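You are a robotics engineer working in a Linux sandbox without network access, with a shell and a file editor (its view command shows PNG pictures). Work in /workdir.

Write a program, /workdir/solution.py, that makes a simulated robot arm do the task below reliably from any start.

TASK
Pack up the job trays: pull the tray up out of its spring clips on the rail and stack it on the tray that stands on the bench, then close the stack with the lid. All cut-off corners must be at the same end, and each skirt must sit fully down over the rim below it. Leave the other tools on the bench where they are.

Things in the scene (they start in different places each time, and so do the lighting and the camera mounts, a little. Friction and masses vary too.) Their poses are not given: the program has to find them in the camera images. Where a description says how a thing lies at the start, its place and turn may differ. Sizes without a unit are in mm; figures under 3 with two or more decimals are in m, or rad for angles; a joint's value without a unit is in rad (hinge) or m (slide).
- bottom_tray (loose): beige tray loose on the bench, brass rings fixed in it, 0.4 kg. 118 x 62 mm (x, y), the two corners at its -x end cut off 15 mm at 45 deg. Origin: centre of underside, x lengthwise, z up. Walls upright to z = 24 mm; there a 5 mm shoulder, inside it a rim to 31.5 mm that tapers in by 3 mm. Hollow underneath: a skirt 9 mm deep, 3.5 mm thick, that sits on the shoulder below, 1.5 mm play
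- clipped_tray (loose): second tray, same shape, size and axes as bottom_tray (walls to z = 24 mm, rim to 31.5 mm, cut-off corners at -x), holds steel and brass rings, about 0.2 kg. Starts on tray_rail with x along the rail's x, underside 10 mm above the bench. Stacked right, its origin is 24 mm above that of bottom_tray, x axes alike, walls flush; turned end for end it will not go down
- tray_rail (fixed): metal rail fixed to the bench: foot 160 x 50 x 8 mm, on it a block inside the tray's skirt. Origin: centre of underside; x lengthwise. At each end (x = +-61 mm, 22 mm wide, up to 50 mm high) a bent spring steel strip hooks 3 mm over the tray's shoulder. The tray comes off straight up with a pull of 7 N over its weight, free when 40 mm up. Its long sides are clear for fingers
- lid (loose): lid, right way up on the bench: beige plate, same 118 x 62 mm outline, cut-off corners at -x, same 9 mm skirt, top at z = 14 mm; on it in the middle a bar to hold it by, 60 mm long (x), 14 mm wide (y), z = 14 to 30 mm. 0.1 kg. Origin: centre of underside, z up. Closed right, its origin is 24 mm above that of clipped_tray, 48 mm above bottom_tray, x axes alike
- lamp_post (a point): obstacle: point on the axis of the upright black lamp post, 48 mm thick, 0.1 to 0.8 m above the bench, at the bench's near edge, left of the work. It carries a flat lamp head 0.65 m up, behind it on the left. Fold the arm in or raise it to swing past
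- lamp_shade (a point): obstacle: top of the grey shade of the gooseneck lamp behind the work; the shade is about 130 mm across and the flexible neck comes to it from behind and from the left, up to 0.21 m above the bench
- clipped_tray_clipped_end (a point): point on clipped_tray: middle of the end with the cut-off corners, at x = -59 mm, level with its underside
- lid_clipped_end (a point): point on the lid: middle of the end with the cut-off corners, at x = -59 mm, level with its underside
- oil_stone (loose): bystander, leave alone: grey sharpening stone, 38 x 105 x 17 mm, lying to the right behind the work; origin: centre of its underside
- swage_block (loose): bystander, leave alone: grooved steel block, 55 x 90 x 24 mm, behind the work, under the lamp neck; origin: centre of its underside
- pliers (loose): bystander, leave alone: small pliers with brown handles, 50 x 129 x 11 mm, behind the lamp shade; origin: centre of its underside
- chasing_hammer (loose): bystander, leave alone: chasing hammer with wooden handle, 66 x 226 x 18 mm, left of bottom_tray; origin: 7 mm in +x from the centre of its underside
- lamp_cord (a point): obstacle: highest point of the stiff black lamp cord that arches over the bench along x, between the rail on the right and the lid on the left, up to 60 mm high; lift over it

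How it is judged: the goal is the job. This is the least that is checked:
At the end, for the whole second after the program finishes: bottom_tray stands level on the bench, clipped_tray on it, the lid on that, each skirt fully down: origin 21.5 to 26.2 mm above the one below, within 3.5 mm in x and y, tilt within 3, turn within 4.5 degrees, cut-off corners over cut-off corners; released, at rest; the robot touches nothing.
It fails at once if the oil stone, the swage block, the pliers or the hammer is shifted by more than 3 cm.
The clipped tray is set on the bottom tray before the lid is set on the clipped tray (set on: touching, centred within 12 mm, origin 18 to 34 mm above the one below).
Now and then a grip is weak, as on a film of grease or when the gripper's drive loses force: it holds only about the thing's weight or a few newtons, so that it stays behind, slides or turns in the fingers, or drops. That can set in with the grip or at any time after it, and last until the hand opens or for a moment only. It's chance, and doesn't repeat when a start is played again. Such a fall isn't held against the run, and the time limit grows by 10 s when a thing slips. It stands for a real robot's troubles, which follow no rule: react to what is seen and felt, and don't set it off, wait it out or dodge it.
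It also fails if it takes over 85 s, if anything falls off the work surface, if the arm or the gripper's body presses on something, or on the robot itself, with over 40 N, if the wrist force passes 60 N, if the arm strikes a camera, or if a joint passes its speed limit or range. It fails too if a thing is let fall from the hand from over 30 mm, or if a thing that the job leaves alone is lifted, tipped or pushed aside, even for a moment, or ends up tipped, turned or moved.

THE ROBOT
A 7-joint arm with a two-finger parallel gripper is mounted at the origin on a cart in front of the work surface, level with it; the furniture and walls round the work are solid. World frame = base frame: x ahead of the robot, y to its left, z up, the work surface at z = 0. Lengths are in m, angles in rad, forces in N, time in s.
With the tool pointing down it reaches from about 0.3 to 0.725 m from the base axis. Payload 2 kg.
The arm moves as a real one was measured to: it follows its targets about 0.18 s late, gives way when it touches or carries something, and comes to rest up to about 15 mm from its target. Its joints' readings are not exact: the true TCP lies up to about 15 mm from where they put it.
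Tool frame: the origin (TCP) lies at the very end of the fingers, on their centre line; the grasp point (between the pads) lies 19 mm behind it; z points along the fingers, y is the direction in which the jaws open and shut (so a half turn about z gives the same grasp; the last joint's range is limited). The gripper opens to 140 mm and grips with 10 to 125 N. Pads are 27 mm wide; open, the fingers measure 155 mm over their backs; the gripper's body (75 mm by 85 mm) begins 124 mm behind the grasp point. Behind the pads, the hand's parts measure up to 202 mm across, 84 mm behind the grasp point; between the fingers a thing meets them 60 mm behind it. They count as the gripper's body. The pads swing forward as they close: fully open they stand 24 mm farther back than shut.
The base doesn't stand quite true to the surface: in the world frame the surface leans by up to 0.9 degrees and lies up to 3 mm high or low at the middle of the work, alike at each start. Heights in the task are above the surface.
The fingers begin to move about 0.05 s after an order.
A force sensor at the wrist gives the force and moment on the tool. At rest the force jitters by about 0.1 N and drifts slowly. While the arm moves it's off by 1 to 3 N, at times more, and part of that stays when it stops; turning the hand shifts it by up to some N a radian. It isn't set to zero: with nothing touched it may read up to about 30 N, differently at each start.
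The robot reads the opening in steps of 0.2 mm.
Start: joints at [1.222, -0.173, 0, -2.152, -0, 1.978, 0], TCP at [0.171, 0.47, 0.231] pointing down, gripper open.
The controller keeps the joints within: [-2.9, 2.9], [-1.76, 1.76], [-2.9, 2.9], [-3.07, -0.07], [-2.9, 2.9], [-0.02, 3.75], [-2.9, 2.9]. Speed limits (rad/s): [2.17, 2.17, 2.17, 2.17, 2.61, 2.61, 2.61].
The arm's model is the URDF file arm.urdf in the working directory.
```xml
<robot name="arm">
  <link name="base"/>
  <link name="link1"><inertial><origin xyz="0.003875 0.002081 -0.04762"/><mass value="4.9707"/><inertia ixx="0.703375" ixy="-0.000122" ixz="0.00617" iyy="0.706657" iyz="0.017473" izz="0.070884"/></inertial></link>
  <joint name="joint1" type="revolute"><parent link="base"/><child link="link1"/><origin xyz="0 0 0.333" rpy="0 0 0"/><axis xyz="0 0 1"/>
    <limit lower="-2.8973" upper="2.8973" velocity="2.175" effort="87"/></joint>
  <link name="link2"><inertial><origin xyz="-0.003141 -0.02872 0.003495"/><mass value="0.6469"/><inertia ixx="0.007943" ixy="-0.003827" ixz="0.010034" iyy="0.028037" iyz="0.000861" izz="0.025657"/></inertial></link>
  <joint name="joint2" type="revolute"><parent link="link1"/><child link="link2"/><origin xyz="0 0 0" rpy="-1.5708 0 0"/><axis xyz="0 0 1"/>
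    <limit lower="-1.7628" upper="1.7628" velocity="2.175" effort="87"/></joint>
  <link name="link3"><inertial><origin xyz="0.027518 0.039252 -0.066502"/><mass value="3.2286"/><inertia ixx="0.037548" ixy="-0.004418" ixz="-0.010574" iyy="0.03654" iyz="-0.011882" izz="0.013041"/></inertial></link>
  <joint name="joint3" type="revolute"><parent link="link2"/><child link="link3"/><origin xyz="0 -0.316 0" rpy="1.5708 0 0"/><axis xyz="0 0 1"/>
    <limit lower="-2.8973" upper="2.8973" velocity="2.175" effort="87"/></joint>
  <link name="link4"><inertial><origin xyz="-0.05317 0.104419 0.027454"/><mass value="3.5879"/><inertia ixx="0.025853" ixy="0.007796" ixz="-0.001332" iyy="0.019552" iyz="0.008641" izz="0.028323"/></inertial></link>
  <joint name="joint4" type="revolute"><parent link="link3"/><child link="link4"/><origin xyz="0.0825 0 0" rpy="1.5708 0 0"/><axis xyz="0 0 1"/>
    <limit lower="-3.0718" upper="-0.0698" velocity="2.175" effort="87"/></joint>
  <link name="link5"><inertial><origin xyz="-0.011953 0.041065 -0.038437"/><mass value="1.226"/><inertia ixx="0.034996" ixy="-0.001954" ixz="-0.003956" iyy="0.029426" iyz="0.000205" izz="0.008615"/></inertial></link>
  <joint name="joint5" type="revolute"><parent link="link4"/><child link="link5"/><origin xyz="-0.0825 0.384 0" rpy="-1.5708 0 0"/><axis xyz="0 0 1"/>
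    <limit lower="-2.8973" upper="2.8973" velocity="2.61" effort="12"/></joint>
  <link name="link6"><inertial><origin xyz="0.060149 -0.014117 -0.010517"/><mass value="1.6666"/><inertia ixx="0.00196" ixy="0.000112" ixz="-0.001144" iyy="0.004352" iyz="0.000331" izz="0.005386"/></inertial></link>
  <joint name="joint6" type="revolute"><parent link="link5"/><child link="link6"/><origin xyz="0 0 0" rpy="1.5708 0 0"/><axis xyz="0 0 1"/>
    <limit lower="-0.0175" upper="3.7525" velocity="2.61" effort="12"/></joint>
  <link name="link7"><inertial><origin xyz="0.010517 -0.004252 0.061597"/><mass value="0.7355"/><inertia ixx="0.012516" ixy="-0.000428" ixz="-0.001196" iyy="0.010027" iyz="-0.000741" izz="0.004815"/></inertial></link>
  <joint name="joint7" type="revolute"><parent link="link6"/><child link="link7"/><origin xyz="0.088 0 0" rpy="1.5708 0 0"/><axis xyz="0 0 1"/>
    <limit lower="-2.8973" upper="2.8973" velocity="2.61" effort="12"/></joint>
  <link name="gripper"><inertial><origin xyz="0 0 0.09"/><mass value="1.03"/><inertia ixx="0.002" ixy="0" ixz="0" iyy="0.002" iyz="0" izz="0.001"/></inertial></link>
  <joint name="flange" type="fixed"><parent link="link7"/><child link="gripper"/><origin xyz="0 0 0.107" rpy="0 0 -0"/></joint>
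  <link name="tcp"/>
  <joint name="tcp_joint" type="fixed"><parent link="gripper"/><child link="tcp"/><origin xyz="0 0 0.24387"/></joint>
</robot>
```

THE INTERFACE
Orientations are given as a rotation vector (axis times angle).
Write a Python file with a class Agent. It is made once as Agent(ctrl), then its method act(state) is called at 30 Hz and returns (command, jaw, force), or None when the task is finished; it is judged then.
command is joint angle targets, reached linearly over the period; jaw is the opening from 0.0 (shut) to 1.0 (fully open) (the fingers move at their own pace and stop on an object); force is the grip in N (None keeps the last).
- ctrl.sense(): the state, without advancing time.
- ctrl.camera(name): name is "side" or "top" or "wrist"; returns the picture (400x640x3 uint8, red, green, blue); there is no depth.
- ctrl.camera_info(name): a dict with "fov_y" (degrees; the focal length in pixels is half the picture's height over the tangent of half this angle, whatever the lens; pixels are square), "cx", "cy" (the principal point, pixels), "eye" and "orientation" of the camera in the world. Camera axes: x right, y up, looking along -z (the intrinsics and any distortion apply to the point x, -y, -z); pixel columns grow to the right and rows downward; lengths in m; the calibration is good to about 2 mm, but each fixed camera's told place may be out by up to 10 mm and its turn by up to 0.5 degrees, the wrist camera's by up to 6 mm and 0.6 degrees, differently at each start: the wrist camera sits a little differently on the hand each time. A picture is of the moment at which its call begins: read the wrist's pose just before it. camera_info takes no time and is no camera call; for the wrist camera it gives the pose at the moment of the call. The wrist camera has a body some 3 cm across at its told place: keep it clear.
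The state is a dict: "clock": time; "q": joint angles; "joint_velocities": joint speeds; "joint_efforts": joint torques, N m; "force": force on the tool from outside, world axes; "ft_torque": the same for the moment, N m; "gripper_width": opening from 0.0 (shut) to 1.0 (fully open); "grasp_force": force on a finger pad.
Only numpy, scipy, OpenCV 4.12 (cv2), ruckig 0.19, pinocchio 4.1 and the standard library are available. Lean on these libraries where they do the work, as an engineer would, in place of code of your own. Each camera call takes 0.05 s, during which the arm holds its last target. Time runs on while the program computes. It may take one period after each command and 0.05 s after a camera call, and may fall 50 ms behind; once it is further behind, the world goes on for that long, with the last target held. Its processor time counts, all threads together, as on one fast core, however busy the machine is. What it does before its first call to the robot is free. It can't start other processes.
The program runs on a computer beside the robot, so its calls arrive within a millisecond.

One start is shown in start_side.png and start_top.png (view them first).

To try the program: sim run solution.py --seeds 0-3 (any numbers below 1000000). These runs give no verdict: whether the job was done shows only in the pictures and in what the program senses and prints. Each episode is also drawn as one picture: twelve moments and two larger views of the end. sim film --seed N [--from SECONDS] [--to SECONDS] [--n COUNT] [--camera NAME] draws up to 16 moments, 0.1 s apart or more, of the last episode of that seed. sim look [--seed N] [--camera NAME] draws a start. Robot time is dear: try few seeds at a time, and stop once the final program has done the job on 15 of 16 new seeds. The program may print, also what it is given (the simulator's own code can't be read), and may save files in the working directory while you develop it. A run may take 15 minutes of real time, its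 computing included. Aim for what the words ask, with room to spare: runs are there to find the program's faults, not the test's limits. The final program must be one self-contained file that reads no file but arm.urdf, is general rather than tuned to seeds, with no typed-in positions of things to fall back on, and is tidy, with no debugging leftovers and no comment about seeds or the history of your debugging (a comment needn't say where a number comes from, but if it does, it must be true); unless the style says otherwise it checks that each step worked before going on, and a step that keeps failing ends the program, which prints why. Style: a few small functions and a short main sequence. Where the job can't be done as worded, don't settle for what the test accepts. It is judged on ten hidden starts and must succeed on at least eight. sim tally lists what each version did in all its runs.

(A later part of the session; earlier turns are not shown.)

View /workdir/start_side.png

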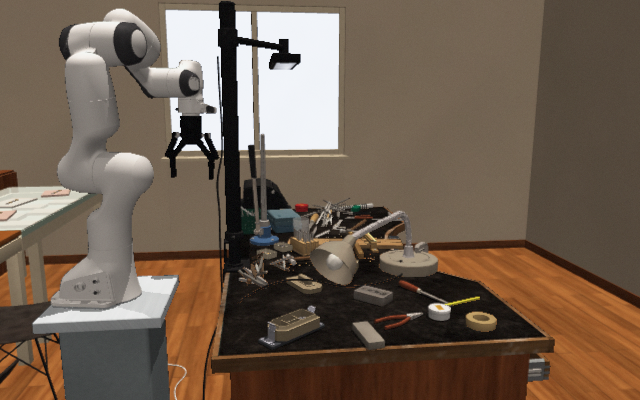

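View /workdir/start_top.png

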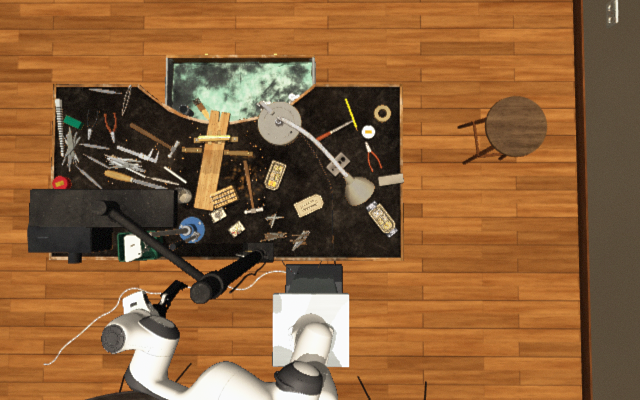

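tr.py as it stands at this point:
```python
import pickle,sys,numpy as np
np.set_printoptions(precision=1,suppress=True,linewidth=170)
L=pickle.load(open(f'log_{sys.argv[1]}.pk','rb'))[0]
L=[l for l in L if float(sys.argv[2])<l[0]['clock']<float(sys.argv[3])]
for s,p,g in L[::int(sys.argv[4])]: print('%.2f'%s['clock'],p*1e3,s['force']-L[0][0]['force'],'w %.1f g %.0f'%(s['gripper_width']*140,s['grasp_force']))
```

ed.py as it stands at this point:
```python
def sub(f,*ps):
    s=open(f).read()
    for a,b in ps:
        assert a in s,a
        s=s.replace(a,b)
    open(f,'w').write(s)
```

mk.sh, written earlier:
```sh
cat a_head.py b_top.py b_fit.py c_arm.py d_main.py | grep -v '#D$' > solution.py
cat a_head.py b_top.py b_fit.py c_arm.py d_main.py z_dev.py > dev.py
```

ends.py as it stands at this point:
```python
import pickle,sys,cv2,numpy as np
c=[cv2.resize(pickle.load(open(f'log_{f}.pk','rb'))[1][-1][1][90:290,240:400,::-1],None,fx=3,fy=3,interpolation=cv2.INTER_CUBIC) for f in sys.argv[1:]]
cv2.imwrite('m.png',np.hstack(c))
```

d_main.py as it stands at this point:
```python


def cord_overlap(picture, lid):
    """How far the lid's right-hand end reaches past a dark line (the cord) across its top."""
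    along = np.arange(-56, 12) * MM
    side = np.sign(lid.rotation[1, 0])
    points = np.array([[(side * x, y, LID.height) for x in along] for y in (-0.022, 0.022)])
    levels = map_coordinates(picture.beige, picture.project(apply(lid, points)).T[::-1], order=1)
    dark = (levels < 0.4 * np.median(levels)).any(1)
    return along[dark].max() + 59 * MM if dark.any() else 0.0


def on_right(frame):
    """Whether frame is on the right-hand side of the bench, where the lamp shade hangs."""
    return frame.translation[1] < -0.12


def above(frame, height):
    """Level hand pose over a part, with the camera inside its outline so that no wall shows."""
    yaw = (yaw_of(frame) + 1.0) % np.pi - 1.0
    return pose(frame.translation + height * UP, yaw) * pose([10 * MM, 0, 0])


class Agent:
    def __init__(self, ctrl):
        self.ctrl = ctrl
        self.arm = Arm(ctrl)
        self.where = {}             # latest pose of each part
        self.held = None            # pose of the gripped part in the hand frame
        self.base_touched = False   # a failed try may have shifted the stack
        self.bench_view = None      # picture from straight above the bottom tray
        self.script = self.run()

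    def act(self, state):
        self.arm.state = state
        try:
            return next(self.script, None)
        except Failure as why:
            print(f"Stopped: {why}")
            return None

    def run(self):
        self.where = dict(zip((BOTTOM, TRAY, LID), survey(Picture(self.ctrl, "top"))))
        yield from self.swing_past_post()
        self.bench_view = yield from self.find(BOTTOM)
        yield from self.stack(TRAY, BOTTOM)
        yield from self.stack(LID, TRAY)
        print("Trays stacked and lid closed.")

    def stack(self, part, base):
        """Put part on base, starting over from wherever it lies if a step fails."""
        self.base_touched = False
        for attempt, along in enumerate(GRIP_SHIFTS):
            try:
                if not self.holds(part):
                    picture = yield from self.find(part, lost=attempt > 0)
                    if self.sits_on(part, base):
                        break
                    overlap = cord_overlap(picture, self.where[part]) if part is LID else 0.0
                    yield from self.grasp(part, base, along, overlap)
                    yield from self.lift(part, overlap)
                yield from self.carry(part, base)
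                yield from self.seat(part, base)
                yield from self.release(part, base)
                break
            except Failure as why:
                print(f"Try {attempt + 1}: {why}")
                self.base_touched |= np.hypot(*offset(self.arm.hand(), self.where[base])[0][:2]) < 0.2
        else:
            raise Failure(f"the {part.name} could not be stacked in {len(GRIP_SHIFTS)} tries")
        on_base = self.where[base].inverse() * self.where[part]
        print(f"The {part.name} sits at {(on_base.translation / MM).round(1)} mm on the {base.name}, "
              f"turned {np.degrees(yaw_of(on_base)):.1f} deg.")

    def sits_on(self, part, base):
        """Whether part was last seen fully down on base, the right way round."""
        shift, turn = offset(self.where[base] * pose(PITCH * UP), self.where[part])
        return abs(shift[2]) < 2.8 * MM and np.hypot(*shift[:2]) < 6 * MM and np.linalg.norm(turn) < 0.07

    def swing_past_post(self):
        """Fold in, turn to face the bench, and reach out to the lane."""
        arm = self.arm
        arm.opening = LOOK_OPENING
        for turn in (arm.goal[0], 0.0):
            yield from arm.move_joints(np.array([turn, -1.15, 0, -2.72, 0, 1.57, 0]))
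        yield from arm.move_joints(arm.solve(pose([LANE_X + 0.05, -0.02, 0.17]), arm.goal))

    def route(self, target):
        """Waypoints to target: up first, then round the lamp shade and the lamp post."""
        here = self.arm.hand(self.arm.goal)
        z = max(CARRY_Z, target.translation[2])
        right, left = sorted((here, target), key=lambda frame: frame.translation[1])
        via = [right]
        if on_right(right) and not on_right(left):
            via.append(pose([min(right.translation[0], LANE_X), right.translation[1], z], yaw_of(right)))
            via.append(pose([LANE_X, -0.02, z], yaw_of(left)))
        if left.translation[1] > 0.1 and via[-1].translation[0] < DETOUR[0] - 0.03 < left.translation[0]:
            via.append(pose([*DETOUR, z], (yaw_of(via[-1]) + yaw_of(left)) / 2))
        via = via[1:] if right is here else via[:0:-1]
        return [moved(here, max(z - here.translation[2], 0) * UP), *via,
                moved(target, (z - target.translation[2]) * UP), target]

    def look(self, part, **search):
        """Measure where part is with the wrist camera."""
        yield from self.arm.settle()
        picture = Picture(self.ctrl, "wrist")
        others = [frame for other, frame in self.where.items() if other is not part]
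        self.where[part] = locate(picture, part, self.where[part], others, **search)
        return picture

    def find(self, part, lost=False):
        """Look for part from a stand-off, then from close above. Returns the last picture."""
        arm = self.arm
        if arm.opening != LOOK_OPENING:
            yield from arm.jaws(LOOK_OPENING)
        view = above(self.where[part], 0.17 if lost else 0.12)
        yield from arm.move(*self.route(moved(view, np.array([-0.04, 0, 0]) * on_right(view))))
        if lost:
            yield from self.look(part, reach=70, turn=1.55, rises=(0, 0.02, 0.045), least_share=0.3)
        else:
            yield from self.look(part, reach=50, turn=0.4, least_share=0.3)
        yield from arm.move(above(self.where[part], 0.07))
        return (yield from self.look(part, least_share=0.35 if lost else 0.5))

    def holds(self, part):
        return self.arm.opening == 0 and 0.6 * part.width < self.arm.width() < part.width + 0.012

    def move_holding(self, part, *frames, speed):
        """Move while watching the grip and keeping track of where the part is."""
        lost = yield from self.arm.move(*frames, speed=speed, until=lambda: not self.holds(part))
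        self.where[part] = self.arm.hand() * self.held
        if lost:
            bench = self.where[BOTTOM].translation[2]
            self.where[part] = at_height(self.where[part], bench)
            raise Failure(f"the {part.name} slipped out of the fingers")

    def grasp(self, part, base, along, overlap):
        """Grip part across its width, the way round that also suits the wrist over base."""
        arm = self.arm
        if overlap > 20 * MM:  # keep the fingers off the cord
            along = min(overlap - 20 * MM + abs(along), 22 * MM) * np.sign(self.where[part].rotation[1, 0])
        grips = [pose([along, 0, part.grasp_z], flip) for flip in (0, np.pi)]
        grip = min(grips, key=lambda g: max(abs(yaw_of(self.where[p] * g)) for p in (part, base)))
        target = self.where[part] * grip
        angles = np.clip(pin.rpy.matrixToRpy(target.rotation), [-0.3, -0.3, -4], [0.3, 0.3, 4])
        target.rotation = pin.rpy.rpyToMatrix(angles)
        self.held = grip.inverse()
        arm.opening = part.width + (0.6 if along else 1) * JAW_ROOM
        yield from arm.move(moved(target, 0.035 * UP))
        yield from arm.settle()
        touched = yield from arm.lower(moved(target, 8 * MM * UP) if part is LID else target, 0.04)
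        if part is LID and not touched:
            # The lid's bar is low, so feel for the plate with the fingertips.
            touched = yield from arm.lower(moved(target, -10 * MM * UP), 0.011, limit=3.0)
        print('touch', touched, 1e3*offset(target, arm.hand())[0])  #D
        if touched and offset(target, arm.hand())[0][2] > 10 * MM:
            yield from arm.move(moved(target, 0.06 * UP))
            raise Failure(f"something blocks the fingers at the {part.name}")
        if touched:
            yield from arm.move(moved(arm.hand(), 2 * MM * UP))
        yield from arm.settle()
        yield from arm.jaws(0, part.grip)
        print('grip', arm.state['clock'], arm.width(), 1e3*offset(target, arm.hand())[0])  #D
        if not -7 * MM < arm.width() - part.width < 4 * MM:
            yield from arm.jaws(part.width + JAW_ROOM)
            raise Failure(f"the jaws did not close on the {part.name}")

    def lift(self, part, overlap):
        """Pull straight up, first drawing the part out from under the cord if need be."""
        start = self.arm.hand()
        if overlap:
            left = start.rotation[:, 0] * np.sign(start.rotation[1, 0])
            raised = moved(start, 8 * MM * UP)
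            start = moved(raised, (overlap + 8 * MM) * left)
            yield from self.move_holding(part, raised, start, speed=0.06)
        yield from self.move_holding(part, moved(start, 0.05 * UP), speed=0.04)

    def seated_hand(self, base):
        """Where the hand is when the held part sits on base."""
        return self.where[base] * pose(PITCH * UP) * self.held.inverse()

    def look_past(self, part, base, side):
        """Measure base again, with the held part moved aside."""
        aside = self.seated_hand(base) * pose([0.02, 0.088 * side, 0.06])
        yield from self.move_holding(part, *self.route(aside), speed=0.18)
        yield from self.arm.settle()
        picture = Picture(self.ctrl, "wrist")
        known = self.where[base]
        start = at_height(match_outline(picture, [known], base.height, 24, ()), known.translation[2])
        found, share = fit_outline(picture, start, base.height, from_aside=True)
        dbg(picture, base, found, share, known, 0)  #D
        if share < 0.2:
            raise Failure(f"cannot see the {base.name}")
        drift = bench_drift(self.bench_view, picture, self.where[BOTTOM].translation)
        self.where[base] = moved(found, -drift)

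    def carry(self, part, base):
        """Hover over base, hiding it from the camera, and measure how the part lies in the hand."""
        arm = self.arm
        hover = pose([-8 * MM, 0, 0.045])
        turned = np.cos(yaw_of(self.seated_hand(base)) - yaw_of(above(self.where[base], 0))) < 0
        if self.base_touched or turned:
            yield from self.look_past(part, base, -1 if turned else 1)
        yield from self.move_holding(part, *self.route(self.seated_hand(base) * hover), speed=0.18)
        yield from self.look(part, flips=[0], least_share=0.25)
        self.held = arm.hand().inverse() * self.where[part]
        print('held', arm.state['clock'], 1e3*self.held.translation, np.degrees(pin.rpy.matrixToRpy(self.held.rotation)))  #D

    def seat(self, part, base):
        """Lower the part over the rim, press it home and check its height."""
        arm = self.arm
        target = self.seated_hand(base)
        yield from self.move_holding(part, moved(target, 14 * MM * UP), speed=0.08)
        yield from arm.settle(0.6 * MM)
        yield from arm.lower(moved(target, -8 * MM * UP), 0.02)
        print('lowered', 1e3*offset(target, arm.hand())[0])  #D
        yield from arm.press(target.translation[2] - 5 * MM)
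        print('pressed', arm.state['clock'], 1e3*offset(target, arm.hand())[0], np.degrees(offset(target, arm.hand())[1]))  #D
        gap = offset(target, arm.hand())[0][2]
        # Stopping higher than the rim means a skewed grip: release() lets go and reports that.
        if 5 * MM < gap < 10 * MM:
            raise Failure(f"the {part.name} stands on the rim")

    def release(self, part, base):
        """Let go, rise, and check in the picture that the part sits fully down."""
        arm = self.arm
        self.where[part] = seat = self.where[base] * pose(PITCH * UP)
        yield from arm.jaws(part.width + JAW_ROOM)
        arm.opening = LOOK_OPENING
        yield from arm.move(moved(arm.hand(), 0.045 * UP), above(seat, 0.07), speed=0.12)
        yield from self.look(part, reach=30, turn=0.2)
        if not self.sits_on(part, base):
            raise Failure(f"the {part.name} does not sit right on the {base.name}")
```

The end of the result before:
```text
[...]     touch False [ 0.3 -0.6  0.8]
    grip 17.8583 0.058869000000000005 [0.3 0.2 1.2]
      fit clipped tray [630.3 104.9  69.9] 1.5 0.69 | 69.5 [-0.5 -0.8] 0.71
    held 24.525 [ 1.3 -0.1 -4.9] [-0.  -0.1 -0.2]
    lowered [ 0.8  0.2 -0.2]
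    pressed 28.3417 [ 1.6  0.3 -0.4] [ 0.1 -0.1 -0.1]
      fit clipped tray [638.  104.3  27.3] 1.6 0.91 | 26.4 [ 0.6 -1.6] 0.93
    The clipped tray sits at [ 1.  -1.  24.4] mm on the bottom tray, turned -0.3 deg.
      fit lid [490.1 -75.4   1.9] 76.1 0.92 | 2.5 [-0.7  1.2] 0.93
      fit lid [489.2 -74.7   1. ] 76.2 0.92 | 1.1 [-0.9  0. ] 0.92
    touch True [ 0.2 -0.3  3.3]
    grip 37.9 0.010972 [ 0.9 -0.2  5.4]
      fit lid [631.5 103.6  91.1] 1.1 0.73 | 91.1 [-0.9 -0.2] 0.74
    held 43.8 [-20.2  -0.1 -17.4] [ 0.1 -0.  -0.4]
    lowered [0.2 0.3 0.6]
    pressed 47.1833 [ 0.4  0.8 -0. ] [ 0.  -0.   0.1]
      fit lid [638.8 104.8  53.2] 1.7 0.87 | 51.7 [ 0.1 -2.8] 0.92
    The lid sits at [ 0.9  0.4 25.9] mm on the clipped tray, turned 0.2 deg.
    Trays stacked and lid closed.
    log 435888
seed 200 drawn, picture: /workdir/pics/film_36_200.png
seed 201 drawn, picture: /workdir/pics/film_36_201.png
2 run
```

```bash
cd /workdir; sed -i '/^P=pickle.load(open(.log_lost/,$d' t2.py; cp t2.py t4.py; cat >> t4.py <<'E'
c=[]
for f in ('462131','435888'):
    P=pickle.load(open(f'log_{f}.pk','rb'))[1];e=P[8];p=Picture(C(e),'')
    im=cv2.resize(e[1][...,::-1],None,fx=4,fy=4,interpolation=cv2.INTER_CUBIC)
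    for u in e[-1]: cv2.circle(im,tuple(np.int32((u+.5)*4)),1,(0,0,255),-1)
    s=cv2.resize(np.uint8(p.solid*255),None,fx=4,fy=4)
    c+=[im[480:1360,1080:1500],cv2.merge([s]*3)[480:1360,1080:1500]]
    r=np.random.default_rng(0)
    for k in range(8): locate(p,LID,moved(pin.SE3(e[5]),r.normal(0,.003,3)+[0,0,.004]),[],flips=[0],least_share=.25)
    print()
cv2.imwrite('m.png',np.hstack(c))
E
python3 t4.py
```

View /workdir/m.png

```text
  fit lid [611.5 105.1  86.9] -6.4 0.56 | 86.6 [-0.2 -0.8] 0.57
  fit lid [611.5 105.1  86.9] -6.4 0.56 | 86.6 [-0.2 -0.8] 0.57
  fit lid [611.5 105.1  86.9] -6.4 0.56 | 86.6 [-0.2 -0.8] 0.57
  fit lid [611.5 105.1  86.9] -6.4 0.56 | 86.6 [-0.2 -0.8] 0.57
  fit lid [611.5 105.1  86.9] -6.4 0.56 | 86.6 [-0.2 -0.8] 0.57
  fit lid [611.5 105.1  86.9] -6.4 0.56 | 86.6 [-0.2 -0.8] 0.57
  fit lid [611.5 105.1  86.9] -6.4 0.56 | 86.6 [-0.2 -0.8] 0.57
  fit lid [611.5 105.1  86.9] -6.4 0.56 | 86.6 [-0.2 -0.8] 0.57

  fit lid [631.5 103.6  91.1] 1.1 0.73 | 91.1 [-0.9 -0.2] 0.74
  fit lid [631.5 103.6  91.1] 1.1 0.73 | 91.1 [-0.9 -0.2] 0.74
  fit lid [631.5 103.6  91.1] 1.1 0.73 | 91.1 [-0.9 -0.2] 0.74
  fit lid [631.5 103.6  91.1] 1.1 0.73 | 91.1 [-0.9 -0.2] 0.74
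  fit lid [631.5 103.6  91.1] 1.1 0.73 | 91.1 [-0.9 -0.2] 0.74
  fit lid [631.5 103.6  91.1] 1.1 0.73 | 91.1 [-0.9 -0.2] 0.74
  fit lid [631.5 103.6  91.1] 1.1 0.73 | 91.1 [-0.9 -0.2] 0.74
  fit lid [631.5 103.6  91.1] 1.1 0.73 | 91.1 [-0.9 -0.2] 0.74
```

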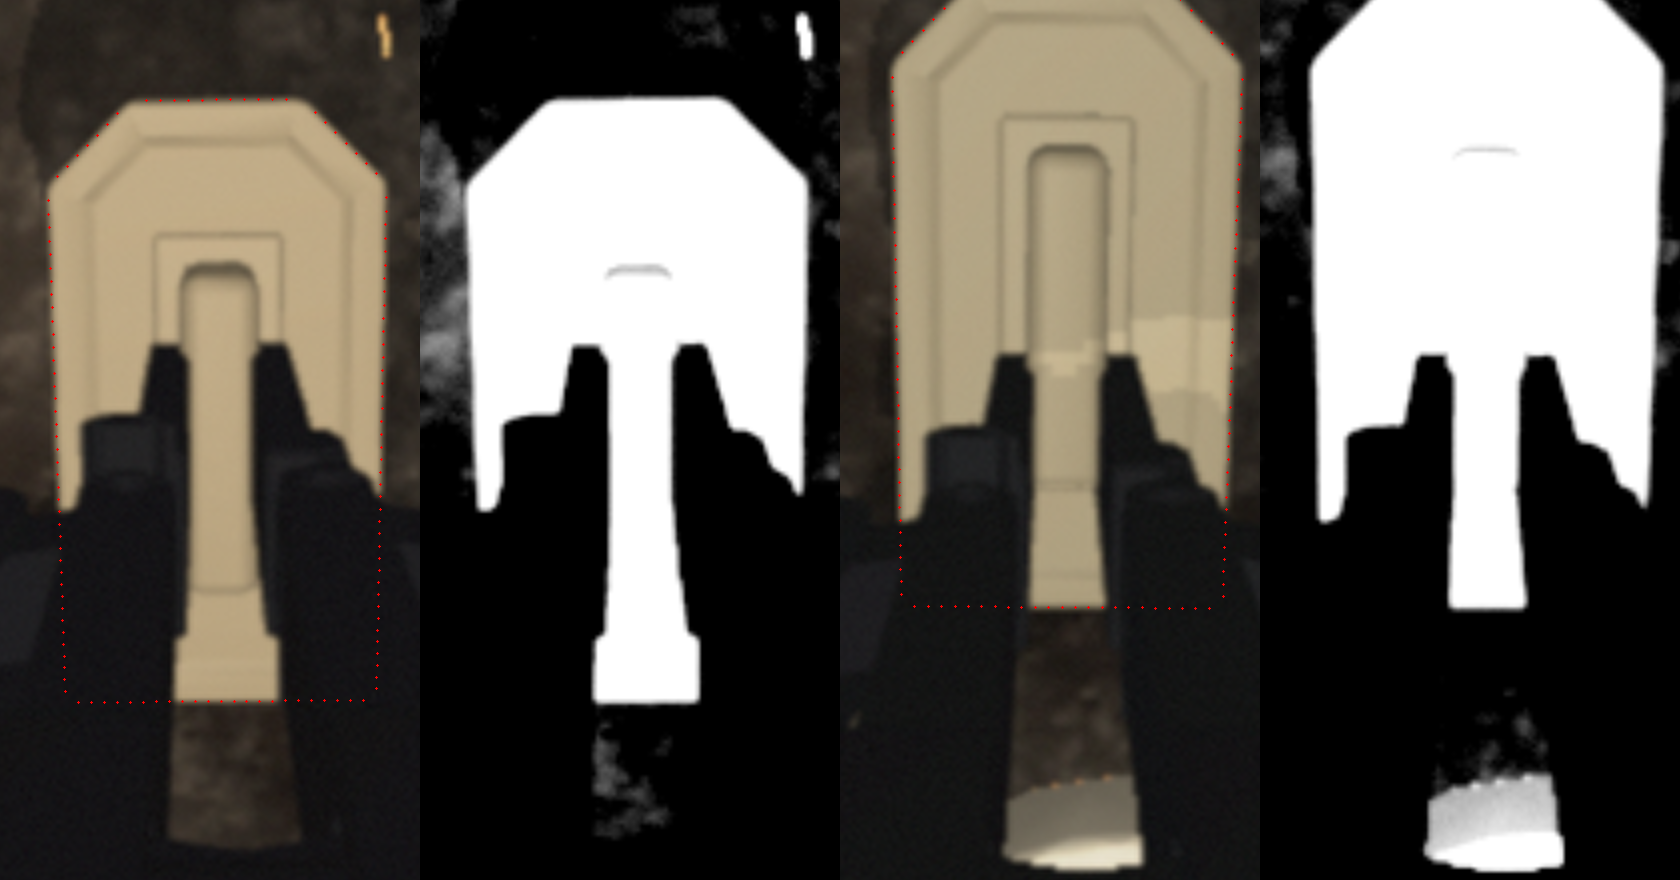

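```bash
cd /workdir; python3 tr.py 462131 37.0 43 4; sed -i 's/^c=\[\]/c=[];dbg=lambda *a:0/' t4.py; sed -i '/^c=\[\]/q' t4.py; cat >> t4.py <<'E'
import glob
r=np.random.default_rng(0)
for f in glob.glob('log_4*.pk'):
  for e in pickle.load(open(f,'rb'))[1]:
    if e[0]!='lid' or np.linalg.norm(e[4][:3,3]-e[5][:3,3])>.265: continue
    p=Picture(C(e),'');T=pin.SE3(e[5])
    o=np.array([np.concatenate(offset(T,locate(p,LID,moved(T,r.normal(0,.003,3)),[],flips=[0],least_share=.25))) for k in range(15)])
    print(f,abs(o).max(0)*1e3)
E
python3 t4.py
```

```text
37.01 [483.8 -17.5  16.8] [0. 0. 0.] w 40.1 g 0
37.14 [483.9 -17.5  17. ] [ 0.1  0.  -0.2] w 40.1 g 0
37.27 [483.9 -17.5  17. ] [-0.1  0.2 -0.2] w 30.2 g 0
37.41 [484.5 -17.5  17.8] [ 0.9  0.3 -0.1] w 11.2 g 51
37.54 [484.5 -17.5  17.8] [ 0.3  0.2 -0.8] w 11.2 g 51
37.67 [484.4 -17.5  17.8] [ 0.5 -0.2 -1. ] w 11.2 g 51
37.81 [484.2 -17.5  18.4] [ 0.6  0.1 -1. ] w 13.5 g 10
37.94 [484.1 -16.6  21.6] [ 0.8 -0.4 -1.1] w 13.5 g 7
38.08 [484.1 -12.3  24.8] [ 0.5 -0.2 -0.9] w 10.6 g 56
38.21 [484.7  -6.8  25.4] [ 0.2  0.6 -1.1] w 10.6 g 56
38.34 [485.2  -4.8  25.7] [ 0.3  0.4 -1. ] w 10.6 g 56
38.48 [485.3  -4.8  25.7] [ 0.2  0.  -1.2] w 10.6 g 56
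38.61 [485.3  -4.8  25.7] [ 0.2  0.1 -1.2] w 10.6 g 56
38.74 [485.5  -4.9  26. ] [ 0.2  0.  -1.3] w 10.6 g 56
38.88 [486.4  -5.   27.7] [ 0.5  0.2 -1.5] w 10.6 g 56
39.01 [486.9  -5.   31.8] [ 0.  -0.2 -1.3] w 10.6 g 56
39.14 [486.9  -5.1  37.9] [ 0.3  0.1 -2. ] w 10.6 g 56
39.27 [486.6  -5.1  45.2] [ 0.9 -0.1 -1.7] w 10.6 g 56
39.41 [486.4  -5.   52.9] [ 0.2  0.2 -1.3] w 10.6 g 56
39.54 [486.3  -5.1  60.1] [ 0.3  0.4 -1. ] w 10.6 g 56
39.67 [486.2  -5.1  66.3] [ 0.   0.1 -1.1] w 10.6 g 56
39.81 [486.2  -5.   71.1] [ 0.4  0.  -1.1] w 10.6 g 56
39.94 [486.1  -5.   74.1] [ 0.4  0.  -1.4] w 10.6 g 56
40.08 [485.9  -5.   75.2] [ 0.  -0.  -1.3] w 10.6 g 56
40.21 [485.9  -5.   75.3] [ 0.2 -0.  -1. ] w 10.6 g 56
40.34 [485.9  -5.   75.3] [ 0.2 -0.1 -1.2] w 10.6 g 56
40.48 [486.   -5.1  75.9] [ 0.2  0.1 -1.7] w 10.6 g 56
40.61 [486.6  -5.2  79.7] [ 0.3 -0.2 -1.9] w 10.6 g 56
40.74 [487.1  -5.3  88.4] [-0.3  0.4 -2. ] w 10.6 g 56
40.88 [488.3  -5.2 101. ] [-0.5  0.2 -1.3] w 10.6 g 56
41.01 [497.   -0.3 108.9] [-1.3 -0.9 -0.7] w 10.6 g 56
41.14 [516.7  13.  109.4] [-0.2  0.4 -2.8] w 10.6 g 56
41.27 [541.7  30.3 108.4] [-0.3  1.1 -2. ] w 10.6 g 56
41.41 [568.1  48.  108.3] [ 0.8  0.6 -1.3] w 10.6 g 56
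41.54 [591.7  64.3 108.7] [ 0.9  0.6 -0.5] w 10.6 g 56
41.67 [602.5  75.9 109.2] [ 1.3  0.4 -0.6] w 10.6 g 56
41.81 [603.9  84.2 108.7] [ 0.3  0.  -1.6] w 10.6 g 56
41.94 [605.3  91.5 108.1] [ 0.8  0.6 -1.4] w 10.6 g 56
42.08 [607.2  97.4 108.1] [ 0.1  0.8 -0.8] w 10.6 g 56
42.21 [608.8 101.7 108.3] [ 0.4  0.8 -0.9] w 10.6 g 56
42.34 [609.6 104.5 108.2] [ 0.6  0.3 -1.5] w 10.6 g 56
42.48 [610.  106.1 108.1] [ 0.5  0.1 -1.1] w 10.6 g 56
42.61 [609.9 106.4 108.1] [ 0.5 -0.1 -1.5] w 10.6 g 56
42.74 [609.9 106.4 108.1] [ 0.8  0.5 -1.2] w 10.6 g 56
42.92 [609.9 106.4 108.1] [ 0.5  0.3 -1.3] w 10.6 g 56
log_444426.pk [0. 0. 0. 0. 0. 0.]
log_471455.pk [0. 0. 2. 0. 0. 0.]
log_467325.pk [0. 0. 0. 0. 0. 0.]
log_462131.pk [0. 0. 0. 0. 0. 0.]
log_435888.pk [0. 0. 0. 0. 0. 0.]
log_448050.pk [0. 0. 0. 0. 0. 0.]
log_444847.pk [0.  0.  0.  0.  0.  0.1]
```

```bash
cd /workdir; python3 - <<'E'
from ed import sub
sub('d_main.py',('''    points = np.array([[(side * x, y, LID.height) for x in along] for y in (-0.022, 0.022)])
    levels = map_coordinates(picture.beige, picture.project(apply(lid, points)).T[::-1], order=1)
    dark = (levels < 0.4 * np.median(levels)).any(1)
''','''    points = np.array([[(side * x, edge * min(0.022, x + 0.069), LID.height) for x in along]
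                       for edge in (-1, 1)])
    pixels = picture.project(apply(lid, points)).T[::-1]
    beige, solid = (map_coordinates(image, pixels, order=1) for image in (picture.beige, picture.solid))
    dark = ((beige < 0.4 * np.median(beige)) & (solid < 0.9)).any(1)
'''),
('''        if overlap:
            left = start.rotation[:, 0] * np.sign(start.rotation[1, 0])
''','''        left = start.rotation[:, 0] * np.sign(start.rotation[1, 0])
        if overlap:
'''),
('''        yield from self.move_holding(part, moved(start, 0.05 * UP), speed=0.04)''','''        sheer = 10 * MM * left * (part is LID)
        yield from self.move_holding(part, moved(start, 0.05 * UP + sheer), speed=0.04)'''),
('Pull straight up, first drawing the part out from under the cord if need be.','Pull the tray straight up; the lid veers off the cord, and is first drawn out if under it.'))
E
sed -i 's/sheer/veer/g' d_main.py; sh mk.sh; sed -i '/^c=\[\]/q' t4.py; cat >> t4.py <<'E'
import glob
for f in glob.glob('log_4*.pk'):
    e=[e for e in pickle.load(open(f,'rb'))[1] if e[0]=='lid'][1]
    print(f,e[5][:2,3]*1e3,cord_overlap(Picture(C(e),''),pin.SE3(e[5])))
E
python3 t4.py
```

```text
log_444426.pk [526.4 -51.8] 0.026000000000000002
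log_471455.pk [494.7   6. ] 0.0
log_467325.pk [492.4   7. ] 0.0
log_462131.pk [483.7 -17. ] 0.0
log_448488.pk [527.8 -28. ] 0.0
log_435888.pk [489.2 -74.7] 0.054000000000000006
log_448050.pk [534.8  11.6] 0.0
log_444847.pk [536.8  47.9] 0.0
```

```bash
cd /workdir; sim run solution.py --seeds 300-307
```

```text
seed 300: ran (50.68 s, 0.89 s of it while the program computed)
  peaks (forces smoothed over 0.04 s; joint_speed as a share of its limit): {'wrist_N': 10.54, 'joint_speed': 0.64}
  printed:
    The clipped tray sits at [ 1.  -0.1 24.3] mm on the bottom tray, turned -0.0 deg.
    The lid sits at [ 1.6 -1.  24.9] mm on the clipped tray, turned -0.1 deg.
    Trays stacked and lid closed.
seed 301: ran (48.14 s, 0.99 s of it while the program computed)
  peaks (forces smoothed over 0.04 s; joint_speed as a share of its limit): {'wrist_N': 12.22, 'joint_speed': 0.6}
  printed:
    The clipped tray sits at [ 1.2 -1.5 24.5] mm on the bottom tray, turned -0.3 deg.
    The lid sits at [ 2.3 -1.2 24.3] mm on the clipped tray, turned -0.2 deg.
    Trays stacked and lid closed.
seed 302: ran (48.27 s, 0.92 s of it while the program computed)
  peaks (forces smoothed over 0.04 s; joint_speed as a share of its limit): {'wrist_N': 9.74, 'joint_speed': 0.66}
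  printed:
    The clipped tray sits at [ 1.  -1.5 24.4] mm on the bottom tray, turned -0.3 deg.
    The lid sits at [ 1.5 -1.1 24.5] mm on the clipped tray, turned -0.3 deg.
    Trays stacked and lid closed.
seed 303: ran (50.58 s, 0.89 s of it while the program computed)
  peaks (forces smoothed over 0.04 s; joint_speed as a share of its limit): {'wrist_N': 10.62, 'joint_speed': 0.71}
  printed:
    The clipped tray sits at [ 0.9 -1.  24.5] mm on the bottom tray, turned -0.2 deg.
    The lid sits at [ 0.6 -1.3 25. ] mm on the clipped tray, turned 0.2 deg.
    Trays stacked and lid closed.
seed 304: ran (48.85 s, 0.9 s of it while the program computed)
  peaks (forces smoothed over 0.04 s; joint_speed as a share of its limit): {'wrist_N': 12.99, 'joint_speed': 0.62}
  printed:
    The clipped tray sits at [ 1.1 -0.5 24.1] mm on the bottom tray, turned -0.1 deg.
    The lid sits at [ 1.7 -0.7 24.9] mm on the clipped tray, turned -0.0 deg.
    Trays stacked and lid closed.
seed 305: ran (49.83 s, 0.98 s of it while the program computed)
  peaks (forces smoothed over 0.04 s; joint_speed as a share of its limit): {'wrist_N': 9.26, 'joint_speed': 0.62}
  printed:
    The clipped tray sits at [ 1.5 -1.  24. ] mm on the bottom tray, turned -0.5 deg.
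    The lid sits at [ 1.7 -0.8 25.1] mm on the clipped tray, turned -0.2 deg.
    Trays stacked and lid closed.
seed 306: ran (47.02 s, 0.93 s of it while the program computed)
  peaks (forces smoothed over 0.04 s; joint_speed as a share of its limit): {'wrist_N': 10.88, 'joint_speed': 0.57}
  printed:
    The clipped tray sits at [ 1.7 -0.5 24. ] mm on the bottom tray, turned -0.2 deg.
    The lid sits at [ 0.8 -3.  25.6] mm on the clipped tray, turned -0.7 deg.
    Trays stacked and lid closed.
seed 307: ran (50.57 s, 1.05 s of it while the program computed)
  peaks (forces smoothed over 0.04 s; joint_speed as a share of its limit): {'wrist_N': 9.76, 'joint_speed': 0.6}
  printed:
    The clipped tray sits at [ 0.8 -1.8 24.3] mm on the bottom tray, turned -0.3 deg.
    The lid sits at [ 1.3 -0.7 24.2] mm on the clipped tray, turned 0.5 deg.
    Trays stacked and lid closed.
seed 300 drawn, picture: /workdir/pics/film_44_300.png
seed 301 drawn, picture: /workdir/pics/film_44_301.png
seed 302 drawn, picture: /workdir/pics/film_44_302.png
seed 303 drawn, picture: /workdir/pics/film_44_303.png
seed 304 drawn, picture: /workdir/pics/film_44_304.png
seed 305 drawn, picture: /workdir/pics/film_44_305.png
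seed 306 drawn, picture: /workdir/pics/film_44_306.png
seed 307 drawn, picture: /workdir/pics/film_44_307.png
8 run
```

```bash
cd /workdir; sim run solution.py --seeds 308-315; python3 - <<'E'
import cv2,glob,numpy as np
c=[]
for s in range(300,316):
    im=cv2.imread(glob.glob(f'pics/film_*_{s}.png')[0])[800:1000,215:385]
    im=cv2.resize(np.uint8(255*(im/255)**.6),None,fx=1.45,fy=1.45,interpolation=cv2.INTER_CUBIC);cv2.putText(im,str(s),(4,18),0,.6,(0,255,255),2);c.append(im)
cv2.imwrite('m.png',np.vstack([np.hstack(c[:8]),np.hstack(c[8:])]))
E
```

View /workdir/m.png

```text
seed 308: ran (49.33 s, 1.07 s of it while the program computed)
  peaks (forces smoothed over 0.04 s; joint_speed as a share of its limit): {'wrist_N': 13.69, 'joint_speed': 0.64}
  printed:
    The clipped tray sits at [ 1.3 -1.4 24.7] mm on the bottom tray, turned -0.4 deg.
    The lid sits at [ 0.7 -1.3 24.3] mm on the clipped tray, turned -0.1 deg.
    Trays stacked and lid closed.
seed 309: ran (47.83 s, 0.97 s of it while the program computed)
  peaks (forces smoothed over 0.04 s; joint_speed as a share of its limit): {'wrist_N': 12.58, 'joint_speed': 0.59}
  printed:
    The clipped tray sits at [ 1.  -1.4 24.6] mm on the bottom tray, turned -0.1 deg.
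    The lid sits at [ 1.9 -1.2 24.7] mm on the clipped tray, turned -0.4 deg.
    Trays stacked and lid closed.
seed 310: ran (49.02 s, 1.07 s of it while the program computed)
  peaks (forces smoothed over 0.04 s; joint_speed as a share of its limit): {'wrist_N': 13.02, 'joint_speed': 0.67}
  printed:
    The clipped tray sits at [ 1.3 -1.1 24.4] mm on the bottom tray, turned -0.3 deg.
    The lid sits at [ 1.1 -1.1 25.4] mm on the clipped tray, turned -0.2 deg.
    Trays stacked and lid closed.
seed 311: ran (49.8 s, 1.08 s of it while the program computed)
  peaks (forces smoothed over 0.04 s; joint_speed as a share of its limit): {'wrist_N': 10.71, 'joint_speed': 0.64}
  printed:
    The clipped tray sits at [ 1.  -1.5 24.1] mm on the bottom tray, turned -0.1 deg.
    The lid sits at [ 1.  -1.2 25.1] mm on the clipped tray, turned -0.1 deg.
    Trays stacked and lid closed.
seed 312: ran (68.67 s, 1.87 s of it while the program computed)
  peaks (forces smoothed over 0.04 s; joint_speed as a share of its limit): {'wrist_N': 9.6, 'joint_speed': 0.62}
  printed:
    The clipped tray sits at [ 0.8 -1.  24. ] mm on the bottom tray, turned -0.1 deg.
    Try 1: the lid does not sit right on the clipped tray
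    The lid sits at [ 0.5 -1.8 26.1] mm on the clipped tray, turned 0.1 deg.
    Trays stacked and lid closed.
seed 313: ran (49.03 s, 0.88 s of it while the program computed)
  peaks (forces smoothed over 0.04 s; joint_speed as a share of its limit): {'wrist_N': 13.04, 'joint_speed': 0.62}
  printed:
    The clipped tray sits at [ 0.9 -1.8 24.3] mm on the bottom tray, turned -0.5 deg.
    The lid sits at [ 0.6 -1.4 25. ] mm on the clipped tray, turned 0.0 deg.
    Trays stacked and lid closed.
seed 314: ran (48.38 s, 0.96 s of it while the program computed)
  peaks (forces smoothed over 0.04 s; joint_speed as a share of its limit): {'wrist_N': 12.55, 'joint_speed': 0.66}
  printed:
    The clipped tray sits at [ 1.1 -1.3 24.5] mm on the bottom tray, turned -0.0 deg.
    The lid sits at [ 1.3 -1.1 24.8] mm on the clipped tray, turned -0.0 deg.
    Trays stacked and lid closed.
seed 315: ran (50.38 s, 0.9 s of it while the program computed)
  peaks (forces smoothed over 0.04 s; joint_speed as a share of its limit): {'wrist_N': 10.06, 'joint_speed': 0.64}
  printed:
    The clipped tray sits at [ 1.7 -1.3 24.3] mm on the bottom tray, turned -0.1 deg.
    The lid sits at [ 1.6 -1.1 24.6] mm on the clipped tray, turned -0.2 deg.
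    Trays stacked and lid closed.
seed 308 drawn, picture: /workdir/pics/film_52_308.png
seed 309 drawn, picture: /workdir/pics/film_52_309.png
seed 310 drawn, picture: /workdir/pics/film_52_310.png
seed 311 drawn, picture: /workdir/pics/film_52_311.png
seed 312 drawn, picture: /workdir/pics/film_52_312.png
seed 313 drawn, picture: /workdir/pics/film_52_313.png
seed 314 drawn, picture: /workdir/pics/film_52_314.png
seed 315 drawn, picture: /workdir/pics/film_52_315.png
8 run
```

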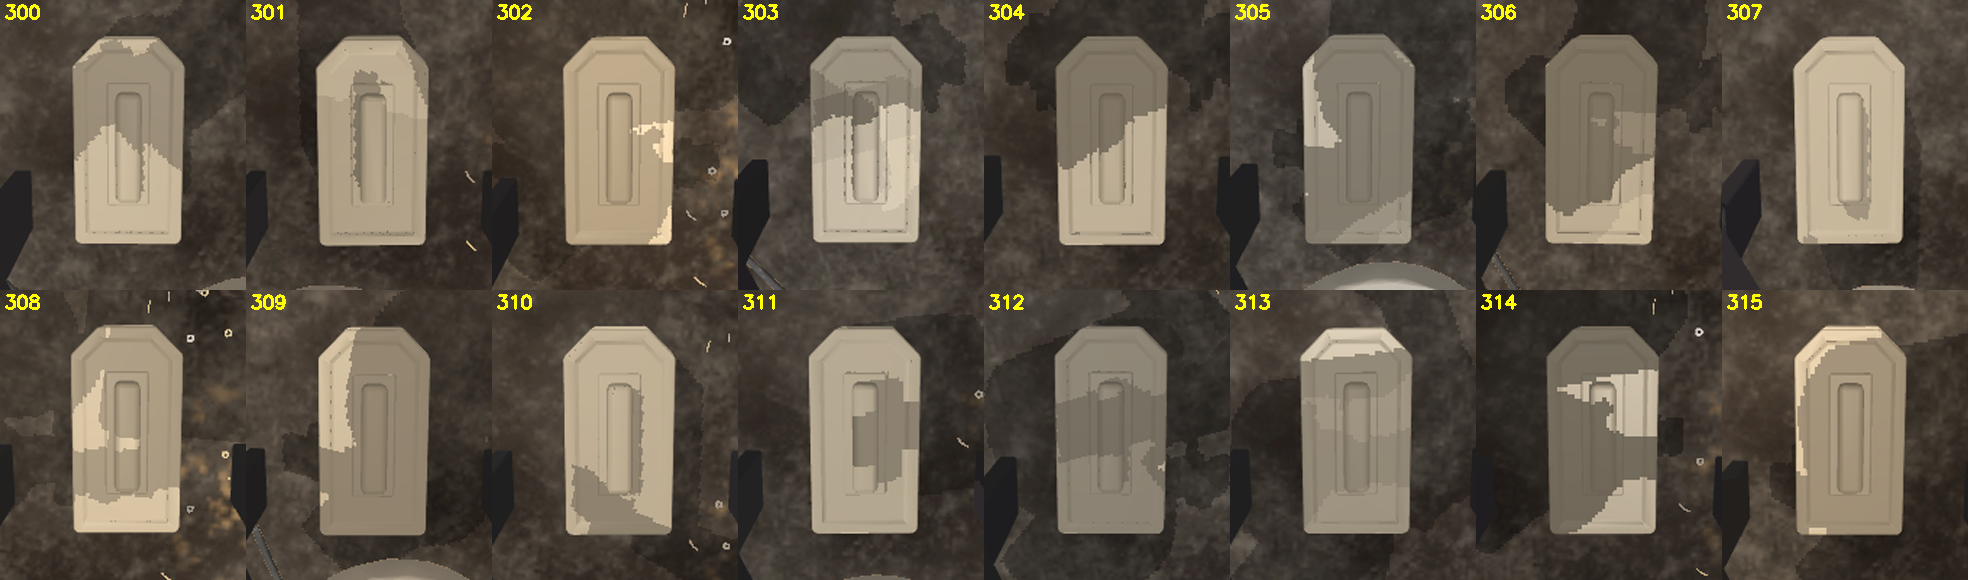

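```bash
cd /workdir; p=$(sim film --seed 312 --from 44 --to 68.5 --n 16 --camera wrist | sed 's/picture: //'); mkdir -p dev; for f in *.py *.pk *.sh m.png m2.png; do [ $f = solution.py ] || mv $f dev/; done; rm -rf __pycache__; cp $p dev/f312.png; sim tally | tail -22; grep -c 'dbg\|#D' solution.py; ls
```

View /workdir/dev/f312.png

```text
versions 1-1: 1 runs
version 2, p1.py: 1 runs, on seeds 11; peak wrist force 2 N, highest fall 0 mm, largest shift of a thing to be left alone 0 mm
version 3, dev.py: 1 runs, on seeds 11; peak wrist force 10 N, highest fall 0 mm, largest shift of a thing to be left alone 0 mm
version 4, dev.py: 4 runs, on seeds 3,7,12,14; peak wrist force 12 N, highest fall 0 mm, largest shift of a thing to be left alone 0 mm
version 5, fault.py: 3 runs, on seeds 7,12,14; peak wrist force 60 N, highest fall 31 mm, largest shift of a thing to be left alone 0 mm
version 6, fault.py: 3 runs, on seeds 7,12,14; peak wrist force 12 N, highest fall 38 mm, largest shift of a thing to be left alone 0 mm
version 7, fault.py: 2 runs, on seeds 7,11; peak wrist force 15 N, highest fall 45 mm, largest shift of a thing to be left alone 0 mm
version 8, fault.py: 1 runs, on seeds 11; peak wrist force 10 N, highest fall 41 mm, largest shift of a thing to be left alone 0 mm
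version 9, solution.py: 10 runs, on seeds 100-109; peak wrist force 13 N, highest fall 0 mm, largest shift of a thing to be left alone 0 mm
version 10, dev2.py: 1 runs, on seeds 109; peak wrist force 10 N, highest fall 0 mm, largest shift of a thing to be left alone 0 mm
version 11, solution.py: 7 runs, on seeds 109,200-205; peak wrist force 14 N, highest fall 0 mm, largest shift of a thing to be left alone 0 mm
version 12, dev.py: 2 runs, on seeds 200-201; peak wrist force 13 N, highest fall 0 mm, largest shift of a thing to be left alone 0 mm
version 13, solution.py as it stands: 16 runs, on seeds 300-315; peak wrist force 14 N, highest fall 0 mm, largest shift of a thing to be left alone 0 mm
0
arm.urdf
dev
pics
solution.py
start_side.png
start_top.png
```

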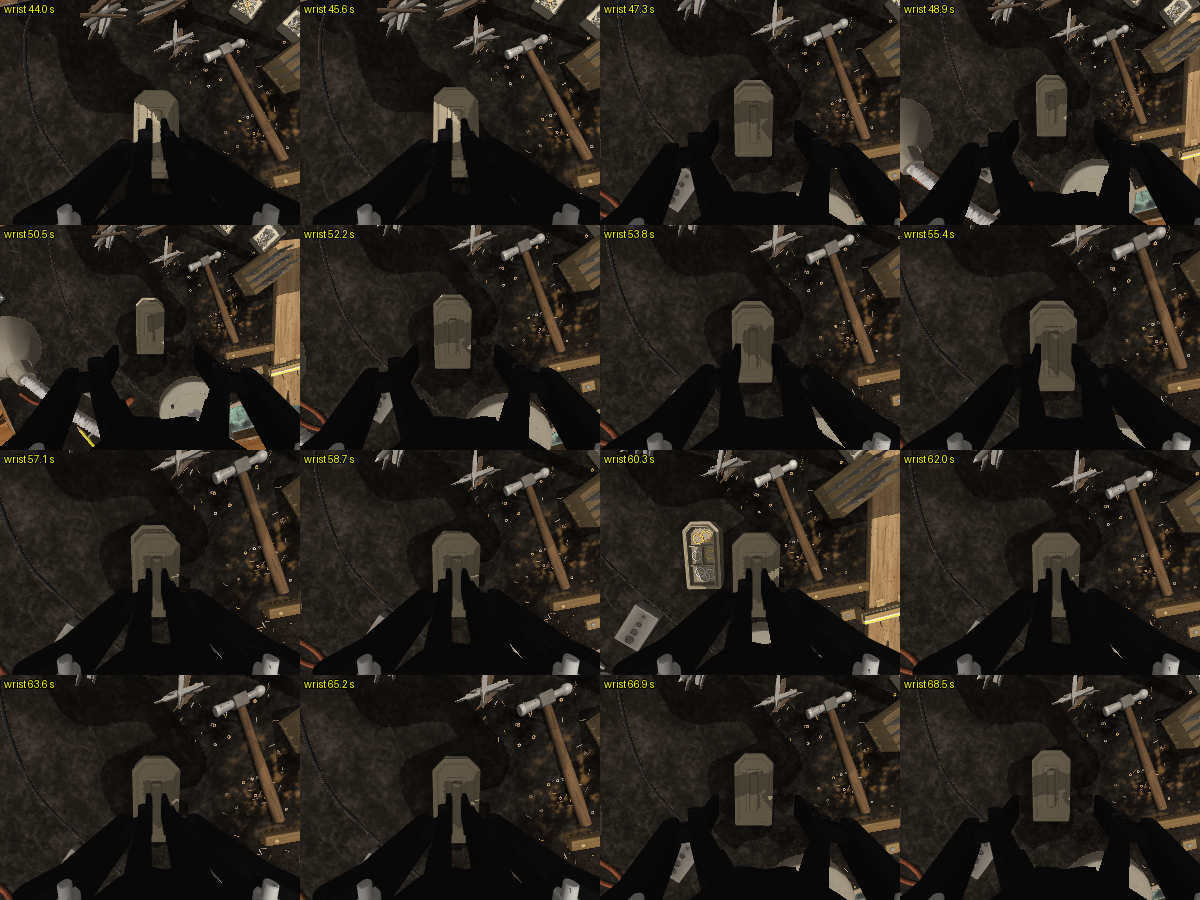

